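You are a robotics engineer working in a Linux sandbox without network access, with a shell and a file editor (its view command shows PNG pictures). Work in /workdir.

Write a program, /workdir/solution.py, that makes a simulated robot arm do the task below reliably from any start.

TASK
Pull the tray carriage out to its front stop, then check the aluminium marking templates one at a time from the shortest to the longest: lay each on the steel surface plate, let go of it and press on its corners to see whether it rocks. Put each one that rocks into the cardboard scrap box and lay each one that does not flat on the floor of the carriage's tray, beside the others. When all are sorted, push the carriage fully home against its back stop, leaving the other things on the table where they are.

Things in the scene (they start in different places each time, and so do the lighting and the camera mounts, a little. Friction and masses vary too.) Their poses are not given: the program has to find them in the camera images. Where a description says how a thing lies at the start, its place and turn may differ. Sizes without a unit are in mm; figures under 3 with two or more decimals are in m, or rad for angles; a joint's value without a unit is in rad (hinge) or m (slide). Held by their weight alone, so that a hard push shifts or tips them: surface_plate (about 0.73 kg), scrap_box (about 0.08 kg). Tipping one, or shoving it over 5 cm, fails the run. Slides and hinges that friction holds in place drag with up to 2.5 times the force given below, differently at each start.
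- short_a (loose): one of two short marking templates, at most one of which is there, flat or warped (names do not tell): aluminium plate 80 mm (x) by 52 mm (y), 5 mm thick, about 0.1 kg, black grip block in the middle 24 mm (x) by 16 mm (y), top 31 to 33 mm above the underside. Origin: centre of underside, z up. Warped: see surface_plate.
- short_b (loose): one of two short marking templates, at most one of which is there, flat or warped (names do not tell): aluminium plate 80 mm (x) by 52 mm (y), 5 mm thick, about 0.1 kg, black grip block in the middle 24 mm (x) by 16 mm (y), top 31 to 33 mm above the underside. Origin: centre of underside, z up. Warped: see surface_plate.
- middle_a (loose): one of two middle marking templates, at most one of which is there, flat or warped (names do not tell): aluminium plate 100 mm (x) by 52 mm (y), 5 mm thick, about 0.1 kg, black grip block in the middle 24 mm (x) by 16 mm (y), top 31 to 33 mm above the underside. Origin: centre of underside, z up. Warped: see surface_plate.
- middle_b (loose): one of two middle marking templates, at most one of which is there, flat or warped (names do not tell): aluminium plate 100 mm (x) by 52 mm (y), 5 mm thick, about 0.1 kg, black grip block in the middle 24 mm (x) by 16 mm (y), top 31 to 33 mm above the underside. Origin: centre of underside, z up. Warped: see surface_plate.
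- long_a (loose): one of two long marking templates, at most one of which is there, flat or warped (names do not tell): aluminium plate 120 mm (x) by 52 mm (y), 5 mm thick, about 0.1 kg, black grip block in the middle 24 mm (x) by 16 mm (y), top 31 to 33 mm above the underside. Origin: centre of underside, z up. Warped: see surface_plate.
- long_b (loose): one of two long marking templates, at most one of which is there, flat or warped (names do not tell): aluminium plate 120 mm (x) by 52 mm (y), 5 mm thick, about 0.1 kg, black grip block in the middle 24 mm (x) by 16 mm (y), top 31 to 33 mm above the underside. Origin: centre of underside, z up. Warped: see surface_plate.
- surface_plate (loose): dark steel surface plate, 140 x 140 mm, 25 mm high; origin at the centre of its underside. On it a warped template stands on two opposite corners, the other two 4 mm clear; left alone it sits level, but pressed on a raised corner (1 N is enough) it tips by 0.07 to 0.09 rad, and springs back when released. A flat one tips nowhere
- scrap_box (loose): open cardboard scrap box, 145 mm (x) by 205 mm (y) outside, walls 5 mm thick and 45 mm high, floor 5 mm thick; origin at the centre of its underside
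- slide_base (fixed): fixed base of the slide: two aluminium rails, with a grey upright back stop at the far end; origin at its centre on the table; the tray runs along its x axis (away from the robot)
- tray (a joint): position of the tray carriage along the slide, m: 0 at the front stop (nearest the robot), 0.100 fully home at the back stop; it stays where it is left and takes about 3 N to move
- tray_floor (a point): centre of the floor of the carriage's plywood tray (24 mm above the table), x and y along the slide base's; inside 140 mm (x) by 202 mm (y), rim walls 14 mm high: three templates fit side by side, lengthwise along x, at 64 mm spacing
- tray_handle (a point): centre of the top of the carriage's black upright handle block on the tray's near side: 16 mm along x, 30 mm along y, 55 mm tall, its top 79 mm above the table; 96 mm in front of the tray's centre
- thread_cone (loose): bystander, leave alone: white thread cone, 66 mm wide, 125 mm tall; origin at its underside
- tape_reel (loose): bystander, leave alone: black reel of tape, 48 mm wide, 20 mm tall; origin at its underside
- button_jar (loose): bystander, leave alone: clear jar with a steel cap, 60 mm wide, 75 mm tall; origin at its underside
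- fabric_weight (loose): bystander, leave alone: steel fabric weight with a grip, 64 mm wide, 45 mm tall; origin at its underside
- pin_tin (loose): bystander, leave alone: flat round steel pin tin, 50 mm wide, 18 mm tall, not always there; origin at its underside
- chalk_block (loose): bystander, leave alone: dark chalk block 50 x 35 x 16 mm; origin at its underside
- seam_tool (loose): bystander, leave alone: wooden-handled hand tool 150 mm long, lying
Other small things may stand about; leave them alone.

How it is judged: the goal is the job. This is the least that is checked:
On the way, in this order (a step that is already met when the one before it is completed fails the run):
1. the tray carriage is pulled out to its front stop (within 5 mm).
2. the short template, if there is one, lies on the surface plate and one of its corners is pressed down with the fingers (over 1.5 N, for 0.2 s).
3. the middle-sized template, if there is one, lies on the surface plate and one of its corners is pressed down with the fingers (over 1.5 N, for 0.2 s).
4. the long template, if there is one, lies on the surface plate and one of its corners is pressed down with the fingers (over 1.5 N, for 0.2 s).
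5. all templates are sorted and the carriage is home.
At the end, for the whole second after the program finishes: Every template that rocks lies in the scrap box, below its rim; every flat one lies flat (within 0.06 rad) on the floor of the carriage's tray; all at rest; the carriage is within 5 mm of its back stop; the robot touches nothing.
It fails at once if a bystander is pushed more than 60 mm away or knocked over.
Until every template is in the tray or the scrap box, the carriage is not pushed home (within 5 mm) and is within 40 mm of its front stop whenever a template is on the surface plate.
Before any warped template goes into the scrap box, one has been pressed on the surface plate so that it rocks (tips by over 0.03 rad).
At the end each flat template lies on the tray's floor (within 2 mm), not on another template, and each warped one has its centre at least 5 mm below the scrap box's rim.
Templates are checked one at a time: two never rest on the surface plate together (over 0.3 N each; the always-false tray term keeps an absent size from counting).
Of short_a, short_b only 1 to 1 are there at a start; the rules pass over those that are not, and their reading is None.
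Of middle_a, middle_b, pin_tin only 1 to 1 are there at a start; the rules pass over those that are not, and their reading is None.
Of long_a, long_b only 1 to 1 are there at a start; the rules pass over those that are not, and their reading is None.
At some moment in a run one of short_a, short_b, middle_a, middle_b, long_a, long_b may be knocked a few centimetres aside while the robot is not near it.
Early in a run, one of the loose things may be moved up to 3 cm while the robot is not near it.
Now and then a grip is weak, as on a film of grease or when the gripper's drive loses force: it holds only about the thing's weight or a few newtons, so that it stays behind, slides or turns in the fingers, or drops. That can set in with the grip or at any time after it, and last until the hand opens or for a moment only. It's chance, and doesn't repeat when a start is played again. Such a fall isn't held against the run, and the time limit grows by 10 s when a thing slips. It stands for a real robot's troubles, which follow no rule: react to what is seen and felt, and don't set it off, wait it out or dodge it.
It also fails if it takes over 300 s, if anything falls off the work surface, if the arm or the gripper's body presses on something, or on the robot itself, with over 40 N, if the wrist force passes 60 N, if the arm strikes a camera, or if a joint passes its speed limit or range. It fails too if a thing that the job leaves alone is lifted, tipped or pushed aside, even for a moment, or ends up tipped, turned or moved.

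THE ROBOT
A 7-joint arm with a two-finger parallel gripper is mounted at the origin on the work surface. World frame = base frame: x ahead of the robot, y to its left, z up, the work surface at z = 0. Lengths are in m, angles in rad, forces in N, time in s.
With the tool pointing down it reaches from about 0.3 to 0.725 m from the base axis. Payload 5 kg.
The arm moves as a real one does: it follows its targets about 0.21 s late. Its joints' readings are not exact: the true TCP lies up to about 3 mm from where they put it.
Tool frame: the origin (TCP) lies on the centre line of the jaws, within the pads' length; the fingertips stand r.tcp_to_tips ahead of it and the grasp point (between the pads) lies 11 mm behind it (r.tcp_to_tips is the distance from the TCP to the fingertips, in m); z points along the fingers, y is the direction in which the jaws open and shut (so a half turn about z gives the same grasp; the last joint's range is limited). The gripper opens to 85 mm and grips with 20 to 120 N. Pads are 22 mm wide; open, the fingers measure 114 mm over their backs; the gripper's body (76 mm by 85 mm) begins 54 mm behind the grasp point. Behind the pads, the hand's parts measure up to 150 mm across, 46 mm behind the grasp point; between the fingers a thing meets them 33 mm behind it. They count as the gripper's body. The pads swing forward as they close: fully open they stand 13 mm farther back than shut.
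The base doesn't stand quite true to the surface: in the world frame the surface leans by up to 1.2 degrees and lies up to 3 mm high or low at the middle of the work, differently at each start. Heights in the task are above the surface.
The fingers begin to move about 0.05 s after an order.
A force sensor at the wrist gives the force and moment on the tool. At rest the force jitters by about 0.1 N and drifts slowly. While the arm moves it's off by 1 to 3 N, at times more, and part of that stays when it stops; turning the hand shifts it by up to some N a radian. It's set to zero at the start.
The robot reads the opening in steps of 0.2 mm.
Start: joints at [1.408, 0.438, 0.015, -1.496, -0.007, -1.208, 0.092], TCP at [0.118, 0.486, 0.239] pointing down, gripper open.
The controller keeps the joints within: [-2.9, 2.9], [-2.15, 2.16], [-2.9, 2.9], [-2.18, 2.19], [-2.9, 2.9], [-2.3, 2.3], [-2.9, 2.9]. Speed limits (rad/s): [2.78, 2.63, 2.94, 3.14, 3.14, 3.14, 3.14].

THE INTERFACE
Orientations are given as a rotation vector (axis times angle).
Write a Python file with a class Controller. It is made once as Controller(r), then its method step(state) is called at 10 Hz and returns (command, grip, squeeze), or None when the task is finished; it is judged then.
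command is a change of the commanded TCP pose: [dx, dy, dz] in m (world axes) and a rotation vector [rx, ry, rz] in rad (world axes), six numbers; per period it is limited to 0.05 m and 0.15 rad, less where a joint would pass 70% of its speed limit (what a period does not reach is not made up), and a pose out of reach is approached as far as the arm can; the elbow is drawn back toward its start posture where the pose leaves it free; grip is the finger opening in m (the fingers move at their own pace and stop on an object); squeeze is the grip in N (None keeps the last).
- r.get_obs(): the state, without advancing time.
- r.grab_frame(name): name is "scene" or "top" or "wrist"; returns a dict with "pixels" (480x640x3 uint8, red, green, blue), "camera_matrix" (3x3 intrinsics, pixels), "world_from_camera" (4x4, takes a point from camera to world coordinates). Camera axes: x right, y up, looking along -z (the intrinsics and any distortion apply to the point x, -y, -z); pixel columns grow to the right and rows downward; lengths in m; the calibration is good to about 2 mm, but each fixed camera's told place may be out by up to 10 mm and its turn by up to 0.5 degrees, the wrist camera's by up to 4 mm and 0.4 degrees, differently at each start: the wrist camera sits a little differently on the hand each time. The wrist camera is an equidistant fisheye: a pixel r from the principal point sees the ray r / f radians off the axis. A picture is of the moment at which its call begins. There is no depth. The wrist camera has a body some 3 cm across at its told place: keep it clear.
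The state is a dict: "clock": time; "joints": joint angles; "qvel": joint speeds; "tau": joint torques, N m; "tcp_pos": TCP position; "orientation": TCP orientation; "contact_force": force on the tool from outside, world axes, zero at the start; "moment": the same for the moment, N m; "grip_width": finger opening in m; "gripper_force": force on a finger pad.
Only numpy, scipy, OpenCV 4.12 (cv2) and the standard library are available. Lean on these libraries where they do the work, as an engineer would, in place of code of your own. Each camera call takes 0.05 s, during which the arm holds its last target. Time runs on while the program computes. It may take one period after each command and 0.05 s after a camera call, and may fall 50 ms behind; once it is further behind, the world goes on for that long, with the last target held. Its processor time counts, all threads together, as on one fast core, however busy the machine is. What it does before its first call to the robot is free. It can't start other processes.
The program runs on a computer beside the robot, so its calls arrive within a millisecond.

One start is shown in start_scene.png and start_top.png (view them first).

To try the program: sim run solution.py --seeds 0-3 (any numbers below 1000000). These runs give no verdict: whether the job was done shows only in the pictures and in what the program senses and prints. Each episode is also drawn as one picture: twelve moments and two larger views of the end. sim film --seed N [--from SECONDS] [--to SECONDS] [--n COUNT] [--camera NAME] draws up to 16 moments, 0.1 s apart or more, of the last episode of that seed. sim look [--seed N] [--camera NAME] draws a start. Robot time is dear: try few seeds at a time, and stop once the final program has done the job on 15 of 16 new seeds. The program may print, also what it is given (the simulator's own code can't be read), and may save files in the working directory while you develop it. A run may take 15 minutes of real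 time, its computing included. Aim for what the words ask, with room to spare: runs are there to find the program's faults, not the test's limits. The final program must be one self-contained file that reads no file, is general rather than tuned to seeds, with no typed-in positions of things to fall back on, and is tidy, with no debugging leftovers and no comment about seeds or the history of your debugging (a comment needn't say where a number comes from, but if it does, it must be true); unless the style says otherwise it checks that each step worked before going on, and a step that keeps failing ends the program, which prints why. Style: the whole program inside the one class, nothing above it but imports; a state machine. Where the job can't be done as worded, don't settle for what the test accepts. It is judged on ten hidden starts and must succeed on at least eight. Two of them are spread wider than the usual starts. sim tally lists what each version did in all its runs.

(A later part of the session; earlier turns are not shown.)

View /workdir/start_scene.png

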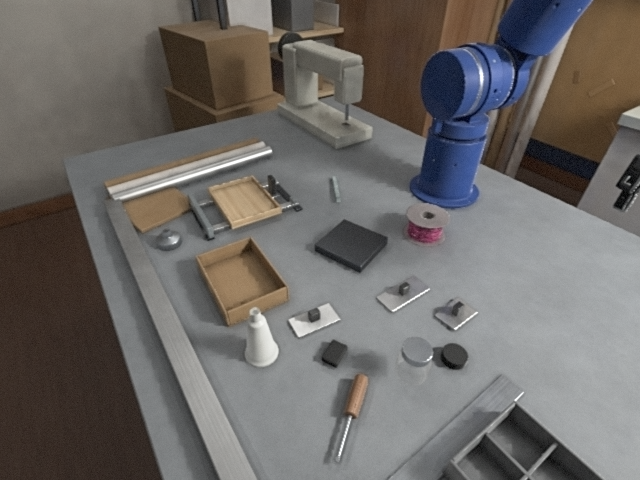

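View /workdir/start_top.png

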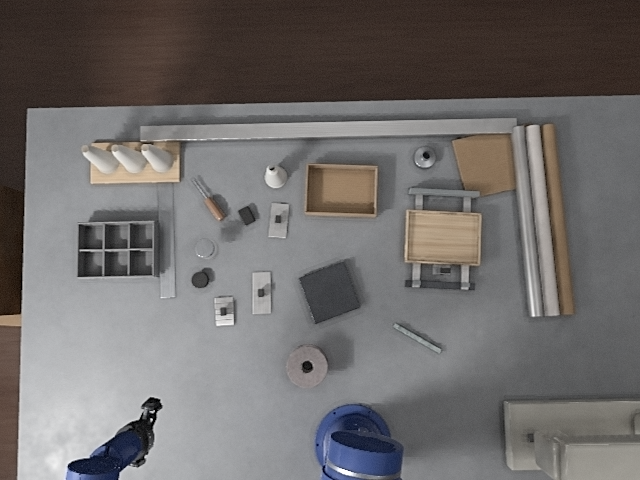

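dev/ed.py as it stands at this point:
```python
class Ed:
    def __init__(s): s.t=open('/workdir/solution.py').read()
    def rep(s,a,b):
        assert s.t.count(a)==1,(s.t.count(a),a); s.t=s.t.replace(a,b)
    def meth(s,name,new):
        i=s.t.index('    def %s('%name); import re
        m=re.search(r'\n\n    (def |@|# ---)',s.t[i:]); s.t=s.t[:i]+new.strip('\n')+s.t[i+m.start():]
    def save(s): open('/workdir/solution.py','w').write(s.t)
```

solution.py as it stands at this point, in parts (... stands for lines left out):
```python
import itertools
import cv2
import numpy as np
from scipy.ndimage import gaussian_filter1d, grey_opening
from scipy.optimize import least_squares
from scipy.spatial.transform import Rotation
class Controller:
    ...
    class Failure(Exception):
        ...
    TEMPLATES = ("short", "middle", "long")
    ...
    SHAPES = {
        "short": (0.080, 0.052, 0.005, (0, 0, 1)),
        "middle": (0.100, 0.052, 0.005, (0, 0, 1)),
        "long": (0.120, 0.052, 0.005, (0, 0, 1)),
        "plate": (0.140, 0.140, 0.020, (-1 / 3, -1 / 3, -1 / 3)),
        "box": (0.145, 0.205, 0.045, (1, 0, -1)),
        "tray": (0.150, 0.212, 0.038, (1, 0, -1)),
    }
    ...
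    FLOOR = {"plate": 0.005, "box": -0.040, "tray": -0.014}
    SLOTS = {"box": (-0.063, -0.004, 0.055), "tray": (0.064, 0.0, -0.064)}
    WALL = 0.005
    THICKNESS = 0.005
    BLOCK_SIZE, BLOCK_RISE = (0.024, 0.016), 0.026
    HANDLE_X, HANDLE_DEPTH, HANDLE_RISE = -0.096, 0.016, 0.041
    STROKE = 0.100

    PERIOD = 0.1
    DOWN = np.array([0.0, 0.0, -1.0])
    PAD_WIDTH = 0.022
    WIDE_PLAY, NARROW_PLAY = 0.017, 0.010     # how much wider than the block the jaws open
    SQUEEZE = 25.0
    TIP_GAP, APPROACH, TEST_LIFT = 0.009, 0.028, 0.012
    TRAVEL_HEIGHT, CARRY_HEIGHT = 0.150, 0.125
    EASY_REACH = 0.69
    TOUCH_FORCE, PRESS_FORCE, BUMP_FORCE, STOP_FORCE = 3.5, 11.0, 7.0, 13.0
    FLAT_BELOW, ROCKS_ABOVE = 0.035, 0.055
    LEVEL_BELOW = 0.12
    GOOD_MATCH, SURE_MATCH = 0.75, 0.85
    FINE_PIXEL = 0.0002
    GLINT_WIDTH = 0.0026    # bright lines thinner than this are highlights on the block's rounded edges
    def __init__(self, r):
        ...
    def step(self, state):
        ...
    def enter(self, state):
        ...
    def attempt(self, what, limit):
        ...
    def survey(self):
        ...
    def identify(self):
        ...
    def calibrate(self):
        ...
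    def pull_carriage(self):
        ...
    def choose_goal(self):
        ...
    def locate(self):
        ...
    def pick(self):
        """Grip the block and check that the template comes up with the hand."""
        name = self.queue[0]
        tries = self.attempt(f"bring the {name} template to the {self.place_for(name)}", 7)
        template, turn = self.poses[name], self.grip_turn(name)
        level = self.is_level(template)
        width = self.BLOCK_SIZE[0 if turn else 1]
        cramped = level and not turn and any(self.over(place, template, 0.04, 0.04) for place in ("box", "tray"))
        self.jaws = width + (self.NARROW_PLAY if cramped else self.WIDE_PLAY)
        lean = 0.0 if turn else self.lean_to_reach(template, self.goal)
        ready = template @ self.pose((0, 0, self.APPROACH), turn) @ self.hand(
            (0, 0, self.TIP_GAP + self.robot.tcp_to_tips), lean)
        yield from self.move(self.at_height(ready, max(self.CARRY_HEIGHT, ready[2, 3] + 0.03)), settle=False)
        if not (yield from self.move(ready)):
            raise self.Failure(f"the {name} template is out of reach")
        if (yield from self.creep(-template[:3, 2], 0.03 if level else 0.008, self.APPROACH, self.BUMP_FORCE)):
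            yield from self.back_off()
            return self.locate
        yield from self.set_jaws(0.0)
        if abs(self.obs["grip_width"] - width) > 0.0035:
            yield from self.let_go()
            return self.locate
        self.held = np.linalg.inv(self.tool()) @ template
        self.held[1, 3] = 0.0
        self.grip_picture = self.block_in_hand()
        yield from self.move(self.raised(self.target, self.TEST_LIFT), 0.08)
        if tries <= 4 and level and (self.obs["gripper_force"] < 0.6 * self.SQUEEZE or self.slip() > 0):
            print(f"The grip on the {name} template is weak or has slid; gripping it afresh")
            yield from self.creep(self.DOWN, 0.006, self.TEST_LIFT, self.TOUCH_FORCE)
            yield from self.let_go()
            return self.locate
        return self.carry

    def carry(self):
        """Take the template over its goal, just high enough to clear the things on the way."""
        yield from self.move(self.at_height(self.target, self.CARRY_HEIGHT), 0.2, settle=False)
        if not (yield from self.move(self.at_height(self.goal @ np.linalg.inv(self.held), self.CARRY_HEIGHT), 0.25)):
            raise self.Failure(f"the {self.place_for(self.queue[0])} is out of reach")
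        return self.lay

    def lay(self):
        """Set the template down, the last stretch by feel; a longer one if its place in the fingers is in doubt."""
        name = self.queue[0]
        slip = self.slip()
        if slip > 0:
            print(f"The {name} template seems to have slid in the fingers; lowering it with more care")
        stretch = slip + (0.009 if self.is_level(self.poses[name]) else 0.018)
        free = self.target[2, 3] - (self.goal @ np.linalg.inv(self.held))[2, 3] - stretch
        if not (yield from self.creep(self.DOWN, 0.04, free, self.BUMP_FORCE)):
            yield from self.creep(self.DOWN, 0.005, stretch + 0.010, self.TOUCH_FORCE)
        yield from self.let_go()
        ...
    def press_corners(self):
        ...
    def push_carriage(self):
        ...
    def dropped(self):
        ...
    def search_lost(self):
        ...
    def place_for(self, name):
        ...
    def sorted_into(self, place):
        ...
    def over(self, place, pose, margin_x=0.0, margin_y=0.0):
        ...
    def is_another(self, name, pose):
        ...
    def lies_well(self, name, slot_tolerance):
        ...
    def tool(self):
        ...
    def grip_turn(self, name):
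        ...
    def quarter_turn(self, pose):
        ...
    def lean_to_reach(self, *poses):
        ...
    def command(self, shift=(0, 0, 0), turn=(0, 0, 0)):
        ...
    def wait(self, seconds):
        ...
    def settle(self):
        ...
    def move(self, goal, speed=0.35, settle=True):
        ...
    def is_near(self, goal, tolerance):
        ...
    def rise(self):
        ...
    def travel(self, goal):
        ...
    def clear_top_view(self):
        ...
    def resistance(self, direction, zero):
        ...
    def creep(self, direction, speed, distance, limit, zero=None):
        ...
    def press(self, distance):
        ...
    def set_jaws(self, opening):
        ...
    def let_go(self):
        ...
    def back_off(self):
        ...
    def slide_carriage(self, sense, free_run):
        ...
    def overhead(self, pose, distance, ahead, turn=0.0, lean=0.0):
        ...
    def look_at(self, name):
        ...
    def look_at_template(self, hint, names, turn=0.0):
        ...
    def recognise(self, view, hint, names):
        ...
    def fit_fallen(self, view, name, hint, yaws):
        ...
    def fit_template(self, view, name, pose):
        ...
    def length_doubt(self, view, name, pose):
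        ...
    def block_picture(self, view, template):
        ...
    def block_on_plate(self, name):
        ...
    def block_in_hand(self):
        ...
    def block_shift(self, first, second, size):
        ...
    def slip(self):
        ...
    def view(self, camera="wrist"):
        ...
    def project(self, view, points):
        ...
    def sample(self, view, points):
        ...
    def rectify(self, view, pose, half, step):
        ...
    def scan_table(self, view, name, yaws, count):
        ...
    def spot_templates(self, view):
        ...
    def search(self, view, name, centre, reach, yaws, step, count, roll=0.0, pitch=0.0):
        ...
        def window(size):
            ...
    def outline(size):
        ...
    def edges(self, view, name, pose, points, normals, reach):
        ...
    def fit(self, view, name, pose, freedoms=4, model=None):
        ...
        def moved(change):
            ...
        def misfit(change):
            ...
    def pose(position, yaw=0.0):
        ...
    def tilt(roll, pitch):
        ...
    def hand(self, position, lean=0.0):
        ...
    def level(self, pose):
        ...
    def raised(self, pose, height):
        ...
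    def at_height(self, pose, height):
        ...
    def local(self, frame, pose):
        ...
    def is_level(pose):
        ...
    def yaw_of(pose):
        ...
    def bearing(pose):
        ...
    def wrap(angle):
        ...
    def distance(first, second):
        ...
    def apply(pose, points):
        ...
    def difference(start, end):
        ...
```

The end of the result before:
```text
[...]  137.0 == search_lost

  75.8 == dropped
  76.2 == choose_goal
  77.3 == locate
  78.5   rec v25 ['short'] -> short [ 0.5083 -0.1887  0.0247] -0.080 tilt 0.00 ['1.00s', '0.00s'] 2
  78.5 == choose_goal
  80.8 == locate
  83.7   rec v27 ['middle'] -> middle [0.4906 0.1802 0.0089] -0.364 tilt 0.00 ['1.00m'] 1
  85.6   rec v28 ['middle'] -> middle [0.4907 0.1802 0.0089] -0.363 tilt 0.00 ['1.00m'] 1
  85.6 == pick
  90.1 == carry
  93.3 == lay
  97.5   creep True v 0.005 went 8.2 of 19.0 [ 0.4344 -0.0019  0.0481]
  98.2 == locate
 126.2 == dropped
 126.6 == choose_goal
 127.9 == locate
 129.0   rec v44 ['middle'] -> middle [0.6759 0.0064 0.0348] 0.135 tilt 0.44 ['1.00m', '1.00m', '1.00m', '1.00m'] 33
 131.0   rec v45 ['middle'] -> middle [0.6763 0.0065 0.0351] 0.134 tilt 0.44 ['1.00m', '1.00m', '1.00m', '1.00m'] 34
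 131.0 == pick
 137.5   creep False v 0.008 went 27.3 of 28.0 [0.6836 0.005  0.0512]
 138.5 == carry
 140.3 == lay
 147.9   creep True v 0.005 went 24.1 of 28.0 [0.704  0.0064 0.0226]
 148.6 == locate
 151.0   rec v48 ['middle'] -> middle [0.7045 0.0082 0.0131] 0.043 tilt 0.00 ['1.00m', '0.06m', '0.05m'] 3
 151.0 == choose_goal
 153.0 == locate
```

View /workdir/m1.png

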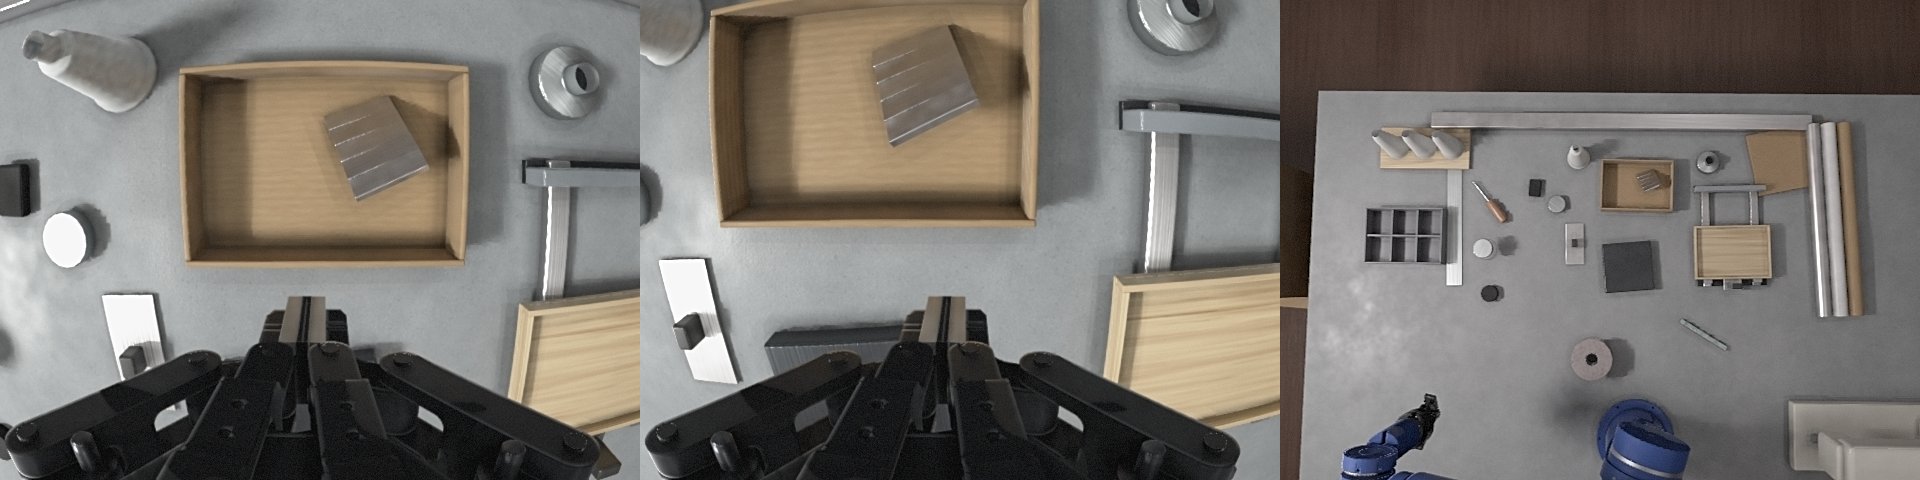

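```bash
cd /workdir; python3 - <<'E'
import sys,re; sys.path.insert(0,'dev')
from ed import Ed
e=Ed()
e.rep("    TRAVEL_HEIGHT, CARRY_HEIGHT = 0.150, 0.125\n","""    TRAVEL_HEIGHT = 0.150                     # the empty fingers clear the thread cone
    CARRY_HIGH, CARRY_LOW = 0.170, 0.120      # a gripped template clears the thread cone, or the tray's handle
""")
e.rep("self.at_height(ready, max(self.CARRY_HEIGHT, ready[2, 3] + 0.03))","self.at_height(ready, self.TRAVEL_HEIGHT)")
e.meth('carry','''
    def carry(self):
        """Take the template over its goal, just high enough to clear what may stand on the way."""
        name = self.queue[0]
        among_bystanders = not any(self.over(place, self.poses[name], 0.02, 0.02) for place in self.FLOOR)
        height = self.CARRY_HIGH if among_bystanders else self.CARRY_LOW
        yield from self.move(self.at_height(self.target, height), 0.2, settle=False)
        if not (yield from self.move(self.at_height(self.goal @ np.linalg.inv(self.held), height), 0.25)):
            raise self.Failure(f"the {self.place_for(name)} is out of reach")
        yield from self.move(self.at_height(self.target, self.CARRY_LOW - 0.01), 0.15, settle=False)
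        yield from self.settle()
        return self.lay
''')
e.rep('''        yield from self.move(self.at_height(self.target, self.CARRY_LOW - 0.01), 0.15, settle=False)
        yield from self.settle()
''','''        if among_bystanders:
            yield from self.move(self.at_height(self.target, self.CARRY_LOW - 0.02), 0.15)
''')
e.save()
E
sed -n 1,560p solution.py; awk 'length>120' solution.py; python3 -m pyflakes solution.py 2>&1 | head
```

```text
import itertools

import cv2
import numpy as np
from scipy.ndimage import gaussian_filter1d, grey_opening
from scipy.optimize import least_squares
from scipy.spatial.transform import Rotation


class Controller:
    """Checks marking templates for rocking and sorts them into the tray or the scrap box.

    A state machine: each state is a generator method that yields one command per period and returns
    the next state (None when the program is over).

        survey -> identify -> calibrate -> pull_carriage -> choose_goal -> locate
        locate -> pick -> carry -> lay -> locate    until the template lies where it should
        locate -> press_corners -> choose_goal      when it lies untested on the surface plate
        locate -> choose_goal -> push_carriage      when the last one is sorted
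        dropped, search_lost -> locate              recovery

    Poses are 4x4 matrices in the world; a thing's pose is the centre of its outline as seen from above.
    """

    class Failure(Exception):
        """A step kept failing; the message says why."""

    TEMPLATES = ("short", "middle", "long")
    # Outline along x and y, its height above the table, and RGB weights that make the inside the brighter side.
    SHAPES = {
        "short": (0.080, 0.052, 0.005, (0, 0, 1)),
        "middle": (0.100, 0.052, 0.005, (0, 0, 1)),
        "long": (0.120, 0.052, 0.005, (0, 0, 1)),
        "plate": (0.140, 0.140, 0.020, (-1 / 3, -1 / 3, -1 / 3)),
        "box": (0.145, 0.205, 0.045, (1, 0, -1)),
        "tray": (0.150, 0.212, 0.038, (1, 0, -1)),
    }
    # Height of the supporting face over the outline; the plate's rounded edges put its outline below its face.
    FLOOR = {"plate": 0.005, "box": -0.040, "tray": -0.014}
    SLOTS = {"box": (-0.063, -0.004, 0.055), "tray": (0.064, 0.0, -0.064)}
    WALL = 0.005
    THICKNESS = 0.005
    BLOCK_SIZE, BLOCK_RISE = (0.024, 0.016), 0.026
    HANDLE_X, HANDLE_DEPTH, HANDLE_RISE = -0.096, 0.016, 0.041
    STROKE = 0.100

    PERIOD = 0.1
    DOWN = np.array([0.0, 0.0, -1.0])
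    PAD_WIDTH = 0.022
    WIDE_PLAY, NARROW_PLAY = 0.017, 0.010     # how much wider than the block the jaws open
    SQUEEZE = 25.0
    TIP_GAP, APPROACH, TEST_LIFT = 0.009, 0.028, 0.012
    TRAVEL_HEIGHT = 0.150                     # the empty fingers clear the thread cone
    CARRY_HIGH, CARRY_LOW = 0.170, 0.120      # a gripped template clears the thread cone, or the tray's handle
    EASY_REACH = 0.69
    TOUCH_FORCE, PRESS_FORCE, BUMP_FORCE, STOP_FORCE = 3.5, 11.0, 7.0, 13.0
    FLAT_BELOW, ROCKS_ABOVE = 0.035, 0.055
    LEVEL_BELOW = 0.12
    GOOD_MATCH, SURE_MATCH = 0.75, 0.85
    FINE_PIXEL = 0.0002
    GLINT_WIDTH = 0.0026    # bright lines thinner than this are highlights on the block's rounded edges

    def __init__(self, r):
        cv2.setNumThreads(1)
        self.robot = r
        self.obs = None
        self.target = None              # commanded tool pose
        self.jaws = 0.085
        self.mount_shift = np.zeros(3)  # correction of the wrist camera's told place, in its own axes
        self.poses = {}                 # last known pose of each thing
        self.candidates = []
        self.queue = []                 # templates still to be sorted, the current one first
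        self.rocks = {}                 # verdict of each tested template
        self.slots = {}                 # sideways place of each template in the box or the tray
        self.front = None               # pose of the tray at its front stop
        self.goal = None                # where the current template is to lie next
        self.held = None                # pose of the gripped template in the tool frame
        self.grip_picture = None        # its block as seen just after gripping
        self.tries = {}
        self.state = self.activity = None
        self.enter(self.survey)

    # ------------------------------------------------------------------ state machine

    def step(self, state):
        self.obs = state
        if self.target is None:
            self.target = self.tool()
        if self.held is not None and state["grip_width"] < 0.7 * self.BLOCK_SIZE[1]:
            self.enter(self.dropped)
        while self.state is not None:
            try:
                return next(self.activity), self.jaws, self.SQUEEZE
            except StopIteration as transition:
                self.enter(transition.value)
            except self.Failure as failure:
                print(f"Giving up in {self.state.__name__}: {failure}")
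                self.enter(None)
        return None

    def enter(self, state):
        self.state = state
        self.activity = state() if state else None

    def attempt(self, what, limit):
        """Count a try at something and return its number; too many end the program."""
        self.tries[what] = self.tries.get(what, 0) + 1
        if self.tries[what] > limit:
            raise self.Failure(f"could not {what} in {limit} tries")
        return self.tries[what]

    # ------------------------------------------------------------------ states

    def survey(self):
        """Find everything roughly with the top camera."""
        if self.attempt("find the plate, the box, the tray and the short and long templates", 3) > 1:
            yield from self.clear_top_view()
        view = self.view("top")
        plate, = self.scan_table(view, "plate", np.arange(-0.78, 0.79, 0.06), 1)
        bins = self.scan_table(view, "box", np.arange(-0.8, 0.81, 0.05), 2)
        if min(score for score, _ in [plate] + bins) < 0.3:
            return self.survey
        # Box and tray are alike in size; the plywood is the brighter.
        box, tray = sorted((pose for _, pose in bins), key=lambda p: self.rectify(view, p, 0.06, 0.003).mean())
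        self.poses.update(plate=plate[1], box=box, tray=self.at_height(tray, self.SHAPES["tray"][2]))
        self.candidates = [pose for pose in self.spot_templates(view) if not (
            self.over("tray", pose, 0.09, 0.0) or self.over("box", pose) or self.over("plate", pose))][:5]
        return self.identify

    def identify(self):
        """Look closely at each candidate to learn which templates are there."""
        missing = [name for name in self.TEMPLATES if name not in self.poses]
        while self.candidates and missing:
            name = yield from self.look_at_template(self.candidates.pop(0), self.TEMPLATES)
            missing = [other for other in missing if other != name]
        if "short" in missing or "long" in missing:
            return self.survey
        self.queue = [name for name in self.TEMPLATES if name in self.poses]
        print("Templates:", ", ".join(self.queue))
        return self.calibrate

    def calibrate(self):
        """Find how the wrist camera sits on the hand, from one template seen at two turns of the hand."""
        nearest = sorted(self.queue, key=lambda name: self.distance(self.poses[name], self.tool()))
        name = nearest[(self.attempt("calibrate the wrist camera", 3) - 1) % len(nearest)]
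        turns, places = [], []
        for turn in (0.0, self.quarter_turn(self.poses[name])):
            if not (yield from self.look_at_template(self.poses[name], [name], turn)):
                return self.calibrate
            turns.append(self.view()["pose"][:3, :3])
            places.append(self.poses[name][:3, 3])
        shift = np.linalg.lstsq(turns[0] - turns[1], places[1] - places[0], rcond=0.2)[0]
        if np.linalg.norm(shift) > 0.010:
            return self.calibrate
        self.mount_shift = shift
        return self.pull_carriage

    def pull_carriage(self):
        """Hook the shut fingers behind the handle and draw it to the front stop."""
        self.attempt("pull the carriage to its front stop", 4)
        self.jaws = 0.0
        before = yield from self.look_at("tray")
        stopped, travel = yield from self.slide_carriage(-1, 0.0)
        after = yield from self.look_at("tray")
        if not stopped or abs(self.local(before, after)[0] + travel) > 0.008:
            return self.pull_carriage
        self.front = after
        return self.choose_goal

    def choose_goal(self):
        """Decide where the current template goes next, and look at that place while the hand is empty."""
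        place = self.place_for(self.queue[0]) if self.queue else "tray"
        if self.queue:
            pose = yield from self.look_at(place)
            if place == "tray" and self.local(self.front, pose)[0] > 0.010:
                return self.pull_carriage
        for other in self.sorted_into(place):
            seen = yield from self.look_at_template(self.poses[other], [other])
            if not seen or not self.lies_well(other, 0.008):
                self.attempt("keep the sorted templates in place", 4)
                self.queue.insert(0, other)
                return self.choose_goal
        if not self.queue:
            return self.push_carriage
        name = self.queue[0]
        x = y = 0.0
        if place != "plate":
            y = self.slots.setdefault(name, self.SLOTS[place][len(self.sorted_into(place))])
        if place == "box":
            x = -max(0.0, (self.SHAPES["box"][0] - self.SHAPES[name][0]) / 2 - self.WALL - 0.012)
        self.goal = self.poses[place] @ self.pose((x, y, self.FLOOR[place] + self.THICKNESS))
        return self.locate

    def locate(self):
        """Look at the current template and go on from where it really lies."""
        name = self.queue[0]
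        if not (yield from self.look_at_template(self.poses[name], [name], self.grip_turn(name))):
            return self.search_lost
        if not self.lies_well(name, 0.006):
            return self.pick
        if name not in self.rocks:
            return self.press_corners
        print(f"The {name} template lies in the {self.place_for(name)}")
        self.queue.pop(0)
        return self.choose_goal

    def pick(self):
        """Grip the block and check that the template comes up with the hand."""
        name = self.queue[0]
        tries = self.attempt(f"bring the {name} template to the {self.place_for(name)}", 7)
        template, turn = self.poses[name], self.grip_turn(name)
        level = self.is_level(template)
        width = self.BLOCK_SIZE[0 if turn else 1]
        cramped = level and not turn and any(self.over(place, template, 0.04, 0.04) for place in ("box", "tray"))
        self.jaws = width + (self.NARROW_PLAY if cramped else self.WIDE_PLAY)
        lean = 0.0 if turn else self.lean_to_reach(template, self.goal)
        ready = template @ self.pose((0, 0, self.APPROACH), turn) @ self.hand(
            (0, 0, self.TIP_GAP + self.robot.tcp_to_tips), lean)
        yield from self.move(self.at_height(ready, self.TRAVEL_HEIGHT), settle=False)
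        if not (yield from self.move(ready)):
            raise self.Failure(f"the {name} template is out of reach")
        if (yield from self.creep(-template[:3, 2], 0.03 if level else 0.008, self.APPROACH, self.BUMP_FORCE)):
            yield from self.back_off()
            return self.locate
        yield from self.set_jaws(0.0)
        if abs(self.obs["grip_width"] - width) > 0.0035:
            yield from self.let_go()
            return self.locate
        self.held = np.linalg.inv(self.tool()) @ template
        self.held[1, 3] = 0.0
        self.grip_picture = self.block_in_hand()
        yield from self.move(self.raised(self.target, self.TEST_LIFT), 0.08)
        if tries <= 4 and level and (self.obs["gripper_force"] < 0.6 * self.SQUEEZE or self.slip() > 0):
            print(f"The grip on the {name} template is weak or has slid; gripping it afresh")
            yield from self.creep(self.DOWN, 0.006, self.TEST_LIFT, self.TOUCH_FORCE)
            yield from self.let_go()
            return self.locate
        return self.carry

    def carry(self):
        """Take the template over its goal, just high enough to clear what may stand on the way."""
        name = self.queue[0]
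        among_bystanders = not any(self.over(place, self.poses[name], 0.02, 0.02) for place in self.FLOOR)
        height = self.CARRY_HIGH if among_bystanders else self.CARRY_LOW
        yield from self.move(self.at_height(self.target, height), 0.2, settle=False)
        if not (yield from self.move(self.at_height(self.goal @ np.linalg.inv(self.held), height), 0.25)):
            raise self.Failure(f"the {self.place_for(name)} is out of reach")
        if among_bystanders:
            yield from self.move(self.at_height(self.target, self.CARRY_LOW - 0.02), 0.15)
        return self.lay

    def lay(self):
        """Set the template down, the last stretch by feel; a longer one if its place in the fingers is in doubt."""
        name = self.queue[0]
        slip = self.slip()
        if slip > 0:
            print(f"The {name} template seems to have slid in the fingers; lowering it with more care")
        stretch = slip + (0.009 if self.is_level(self.poses[name]) else 0.018)
        free = self.target[2, 3] - (self.goal @ np.linalg.inv(self.held))[2, 3] - stretch
        if not (yield from self.creep(self.DOWN, 0.04, free, self.BUMP_FORCE)):
            yield from self.creep(self.DOWN, 0.005, stretch + 0.010, self.TOUCH_FORCE)
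        yield from self.let_go()
        self.poses[name] = self.goal
        return self.locate

    def press_corners(self):
        """Press two neighbouring corners, one of each diagonal, and watch whether the template tips."""
        name = self.queue[0]
        self.attempt(f"tell whether the {name} template rocks", 4)
        length, width = self.SHAPES[name][:2]
        self.jaws = 0.0
        readings = []
        for side in (1, -1):
            above = self.poses[name] @ self.hand(
                (-length / 2 - 0.002, side * (width / 2 - 0.0015), self.robot.tcp_to_tips + 0.010))
            if not readings:
                yield from self.move(self.raised(above, 0.04), settle=False)
            yield from self.move(above, 0.15)
            before = self.block_on_plate(name)
            pressed = yield from self.press(0.022)
            during = self.block_on_plate(name)
            yield from self.move(above, 0.15)
            after = self.block_on_plate(name)
            shifts = [self.block_shift(rest, during, np.array(self.BLOCK_SIZE) + 0.004) for rest in (before, after)]
            if not pressed or any(shift is None for shift in shifts):
                return self.locate
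            # Tipping about the other diagonal swings the block's top toward the pressed side, and back on release.
            lever = (self.BLOCK_RISE + self.THICKNESS) * length / np.hypot(length, width)
            readings.append([side * shift[1] / lever for shift in shifts])
        tip = max(min(reading) for reading in readings)
        if tip < self.ROCKS_ABOVE and np.max(readings) > self.FLAT_BELOW:
            return self.locate
        self.rocks[name] = tip >= self.ROCKS_ABOVE
        print(f"The {name} template tips by {tip:.3f} rad:", "it rocks" if self.rocks[name] else "it is flat")
        return self.choose_goal

    def push_carriage(self):
        """Push the handle with the shut fingers until the carriage is felt and seen to be home."""
        self.jaws = 0.0
        tray = yield from self.look_at("tray")
        while True:
            self.attempt("push the carriage home", 3)
            stopped, _ = yield from self.slide_carriage(1, self.STROKE - self.local(self.front, tray)[0])
            tray = yield from self.look_at("tray")
            if stopped and self.local(self.front, tray)[0] > self.STROKE - 0.004:
                print("All templates are sorted and the carriage is home")
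                return None

    def dropped(self):
        """The fingers have shut on nothing: stop and look for the template below the hand."""
        name = self.queue[0]
        print(f"The {name} template slipped out of the fingers")
        self.poses[name] = self.at_height(self.level(self.tool() @ self.held), self.THICKNESS)
        self.held = None
        yield from self.rise()
        return self.choose_goal

    def search_lost(self):
        """Search the whole table for a template that is not where it was expected."""
        name = self.queue[0]
        self.attempt(f"find the {name} template", 3)
        yield from self.clear_top_view()
        spots = [spot for spot in self.spot_templates(self.view("top")) if not self.is_another(name, spot)]
        for spot in spots[:3]:
            if (yield from self.look_at_template(spot, [name])):
                return self.locate
        return self.search_lost

    # ------------------------------------------------------------------ judging where things lie

    def place_for(self, name):
        if name not in self.rocks:
            return "plate"
        return "box" if self.rocks[name] else "tray"

    def sorted_into(self, place):
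        return [name for name in self.slots if self.place_for(name) == place and name not in self.queue]

    def over(self, place, pose, margin_x=0.0, margin_y=0.0):
        """Whether a pose's centre is within the widened outline of the plate, box or tray."""
        limits = np.array(self.SHAPES[place][:2]) / 2 + (margin_x, margin_y)
        return bool(np.all(np.abs(self.local(self.poses[place], pose)[:2]) < limits))

    def is_another(self, name, pose):
        """Whether a template of another size is known to lie at this pose."""
        return any(self.distance(self.poses[other], pose) < 0.025
                   for other in self.TEMPLATES if other != name and other in self.poses)

    def lies_well(self, name, slot_tolerance):
        """Whether a template lies level on the floor of its place, within its edges and within its slot."""
        place, pose = self.place_for(name), self.poses[name]
        half = np.array([*self.SHAPES[name][:2], 0]) / 2
        corners = self.apply(np.linalg.inv(self.poses[place]) @ pose,
                             half * [(1, 1, 0), (1, -1, 0), (-1, 1, 0), (-1, -1, 0)])
        if not self.is_level(pose) or abs(corners[0, 2] - self.FLOOR[place] - self.THICKNESS) > 0.009:
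            return False
        limits = np.array(self.SHAPES[place][:2]) / 2 - (0.002 if place == "plate" else self.WALL - 0.002)
        if np.any(np.abs(corners[:, :2]) > limits):
            return False
        if place == "plate":
            return abs(self.wrap(self.yaw_of(pose) - self.bearing(pose))) < 1.2
        return bool(np.all(np.abs(corners[:, 1] - self.slots[name]) < half[1] + slot_tolerance))

    # ------------------------------------------------------------------ motion

    def tool(self):
        pose = self.pose(self.obs["tcp_pos"])
        pose[:3, :3] = Rotation.from_rotvec(self.obs["orientation"]).as_matrix()
        return pose

    def grip_turn(self, name):
        """The hand's turn from a template's own axes when looking at it and gripping it.

        Among the things on the table the jaws shut along the template, which keeps the hand's wide knuckles
        over it and away from any neighbour. Elsewhere, and where the hand must lean, they shut across it.
        """
        pose = self.poses[name]
        on_table = name not in self.rocks and self.is_level(pose) and not self.over("plate", pose)
        return self.quarter_turn(pose) if on_table and self.lean_to_reach(pose) < 0.05 else 0.0

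    def quarter_turn(self, pose):
        """A quarter turn from a pose, in a direction that the last joint's range allows."""
        return np.pi / 2 if self.wrap(self.yaw_of(pose) - self.bearing(pose)) < 0.7 else -np.pi / 2

    def lean_to_reach(self, *poses):
        """How far the fingers should lean outward from the poses' own z axes to reach them with a bent elbow."""
        return np.clip(max(4 * (np.hypot(*pose[:2, 3]) - self.EASY_REACH) - np.arcsin(pose[2, 0])
                           for pose in poses), 0.0, 0.5)

    def command(self, shift=(0, 0, 0), turn=(0, 0, 0)):
        self.target[:3, 3] += shift
        self.target[:3, :3] = Rotation.from_rotvec(turn).as_matrix() @ self.target[:3, :3]
        return np.r_[shift, turn].astype(float)

    def wait(self, seconds):
        for _ in range(round(seconds / self.PERIOD)):
            yield self.command()

    def settle(self):
        yield from self.wait(0.3)
        for _ in range(10):
            if np.abs(self.obs["qvel"]).max() < 0.015:
                return
            yield self.command()

    def move(self, goal, speed=0.35, settle=True):
        """Move in a straight line with a smooth start and stop; return whether the hand got there."""
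        for _ in range(3):
            shift, turn = self.difference(self.target, goal)
            distance, angle = np.linalg.norm(shift), np.linalg.norm(turn)
            duration = max(1.5 * distance / speed, 1.5 * angle / 1.3, 2 * np.sqrt(distance))
            phase = np.linspace(0, 1, int(duration / self.PERIOD) + 2)
            for share in np.diff(phase * phase * (3 - 2 * phase)):
                yield self.command(shift * share, turn * share)
            if not settle:
                return True
            yield from self.settle()
            if not self.is_near(goal, 0.0035):
                yield from self.wait(0.3)
            if self.is_near(goal, 0.0035):
                return True
            # The controller does not make up what it could not follow, so aim again from the true pose.
            self.target = self.tool()
        return self.is_near(goal, 0.005)

    def is_near(self, goal, tolerance):
        shift, turn = self.difference(self.tool(), goal)
        return np.linalg.norm(shift) < tolerance and np.linalg.norm(turn) < 6 * tolerance

    def rise(self):
        if self.target[2, 3] < self.TRAVEL_HEIGHT - 0.005:
            yield from self.move(self.at_height(self.target, self.TRAVEL_HEIGHT), settle=False)

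    def travel(self, goal):
        yield from self.rise()
        yield from self.move(goal)

    def clear_top_view(self):
        """Swing the arm round to the left of the work, out of the top camera's way."""
        yield from self.rise()
        for angle in np.linspace(self.bearing(self.target), 1.35, 3)[1:]:
            yield from self.move(self.pose((0, 0, 0), angle) @ self.hand((0.5, 0, 0.24)), settle=False)
        yield from self.settle()

    def resistance(self, direction, zero):
        return float((zero - self.obs["contact_force"]) @ direction)

    def creep(self, direction, speed, distance, limit, zero=None):
        """Advance until the resistance passes the limit (then ease off and return True) or the distance is gone."""
        zero = self.obs["contact_force"].copy() if zero is None else zero
        count = max(1, int(np.ceil(distance / speed / self.PERIOD)))
        for stride in [distance / count] * count + [0.0] * 3:
            yield self.command(direction * stride)
            if self.resistance(direction, zero) > limit:
                lead = (self.target[:3, 3] - self.obs["tcp_pos"]) @ direction
                yield self.command(-direction * max(lead, 0.0))
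                return True
        return False

    def press(self, distance):
        """Press down and hold briefly; return whether it was held. The arm's lag adds 0.3 s to the hold."""
        zero = self.obs["contact_force"].copy()
        if not (yield from self.creep(self.DOWN, 0.004, distance, self.TOUCH_FORCE)):
            return False
        steady = 0
        for _ in range(40):
            force = self.resistance(self.DOWN, zero)
            steady = steady + 1 if force > self.PRESS_FORCE / 2 else 0
            # The arm is stiff and its joints stick, so a high force cannot be eased; it ends the hold early.
            if steady >= (2 if force > 2 * self.PRESS_FORCE else 4):
                return True
            yield self.command(self.DOWN * np.clip((self.PRESS_FORCE - force) * 3e-5, -0.0004, 0.0003))
        return False

    def set_jaws(self, opening):
        self.jaws = opening
        yield from self.wait(0.2)
        for _ in range(15):
            previous = self.obs["grip_width"]
            yield self.command()
            if abs(self.obs["grip_width"] - previous) < 0.0003:
                return

    def let_go(self):
        self.held = None
        yield from self.set_jaws(max(self.obs["grip_width"], self.BLOCK_SIZE[1]) + self.NARROW_PLAY)
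        yield from self.back_off()

    def back_off(self):
        yield from self.move(self.target @ self.pose((0, 0, -self.APPROACH)), 0.12, settle=False)

    def slide_carriage(self, sense, free_run):
        """Drive the handle along the slide (sense +1 is home); return whether a stop was felt, and the travel."""
        tray, gap = self.poses["tray"], 0.007
        x = self.HANDLE_X - sense * ((self.HANDLE_DEPTH + self.PAD_WIDTH) / 2 + gap)
        start = tray @ self.hand((x, 0, self.HANDLE_RISE - 0.018 + self.robot.tcp_to_tips))
        direction = sense * tray[:3, 0]
        yield from self.move(self.raised(start, 0.03))
        if (yield from self.creep(self.DOWN, 0.03, 0.03, self.BUMP_FORCE)):
            return False, 0.0
        zero = self.obs["contact_force"].copy()
        stopped = False
        if free_run > 0.02:
            stopped = yield from self.creep(direction, 0.03, gap + free_run - 0.008, self.STOP_FORCE, zero)
        if not stopped:
            stopped = yield from self.creep(direction, 0.009, self.STROKE + 2 * gap, self.STOP_FORCE, zero)
        travel = (self.obs["tcp_pos"] - start[:3, 3]) @ direction - gap
        yield from self.move(self.pose(-direction * gap) @ self.target, 0.05, settle=False)
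        yield from self.wait(0.3)
        self.poses["tray"] = self.pose(direction * travel) @ tray
        return stopped, travel

    # ------------------------------------------------------------------ looking with the wrist camera

    def overhead(self, pose, distance, ahead, turn=0.0, lean=0.0):
        """The tool pose that puts the wrist camera over a thing, a little ahead of its centre."""
        camera = self.local(self.tool(), self.view()["pose"])
        eye = pose @ self.pose((ahead, 0, 0), turn) @ self.hand((0, 0, 0), lean) @ self.pose((0, 0, -distance))
        station = eye @ self.pose(-camera)
        return self.pose(pose[:3, 2] * max(0.0, self.TRAVEL_HEIGHT - station[2, 3]) / pose[2, 2]) @ station

    def look_at(self, name):
        """Measure the plate, the box or the tray."""
        for distance in (0.29, 0.29, 0.32, 0.27):
            hint = self.poses[name]
            yield from self.travel(self.overhead(hint, distance, 0.025, lean=min(self.lean_to_reach(hint), 0.2)))
            view = self.view()
            yaws = self.yaw_of(hint) + np.arange(-0.4, 0.41, 0.04)
            (score, pose), = self.search(view, name, hint[:3, 3], 0.06, yaws, 0.002, 1)
            pose, seen = self.fit(view, name, pose)
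            if score > 0.25 and abs(pose[2, 3] - self.SHAPES[name][2]) < 0.02:
                self.poses[name] = pose
                sides = np.sort(seen.reshape(4, -1).mean(axis=1))
                if sides[1] >= 0.5 and sides.mean() > 0.6 and self.distance(hint, pose) < 0.03:
                    return pose
        raise self.Failure(f"the {name} cannot be made out")

    def look_at_template(self, hint, names, turn=0.0):
        """Measure a template of one of the given sizes near the hint; return its name, or None."""
        for _ in range(3):
            if self.is_level(hint):
                yield from self.travel(self.overhead(hint, 0.25, 0.0 if turn else 0.005, turn))
            else:
                yield from self.travel(self.overhead(hint, 0.25, 0.0, lean=self.lean_to_reach(hint)))
            name, pose = self.recognise(self.view(), hint, names)
            if pose is None or (self.distance(hint, pose) < 0.02 and hint[:3, 2] @ pose[:3, 2] > 0.99):
                break
            hint = pose
        if name:
            self.poses[name] = pose
        return name

    def recognise(self, view, hint, names):
        """The name and pose of a template near the hint; failing that, None and the likeliest pose (or None)."""
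        yaws = self.bearing(hint) + np.arange(-1.57, 1.57, 0.07)
        reach = 0.08 if len(names) == 1 else 0.05
        guesses = [(score, name, rough) for name in names
                   for score, rough in self.search(view, name, hint[:3, 3], reach, yaws, 0.002, 3)
                   if score > 0.25 and not self.is_another(name, rough)]
        fits = [(name, *self.fit_template(view, name, rough)) for _, name, rough in guesses]
```

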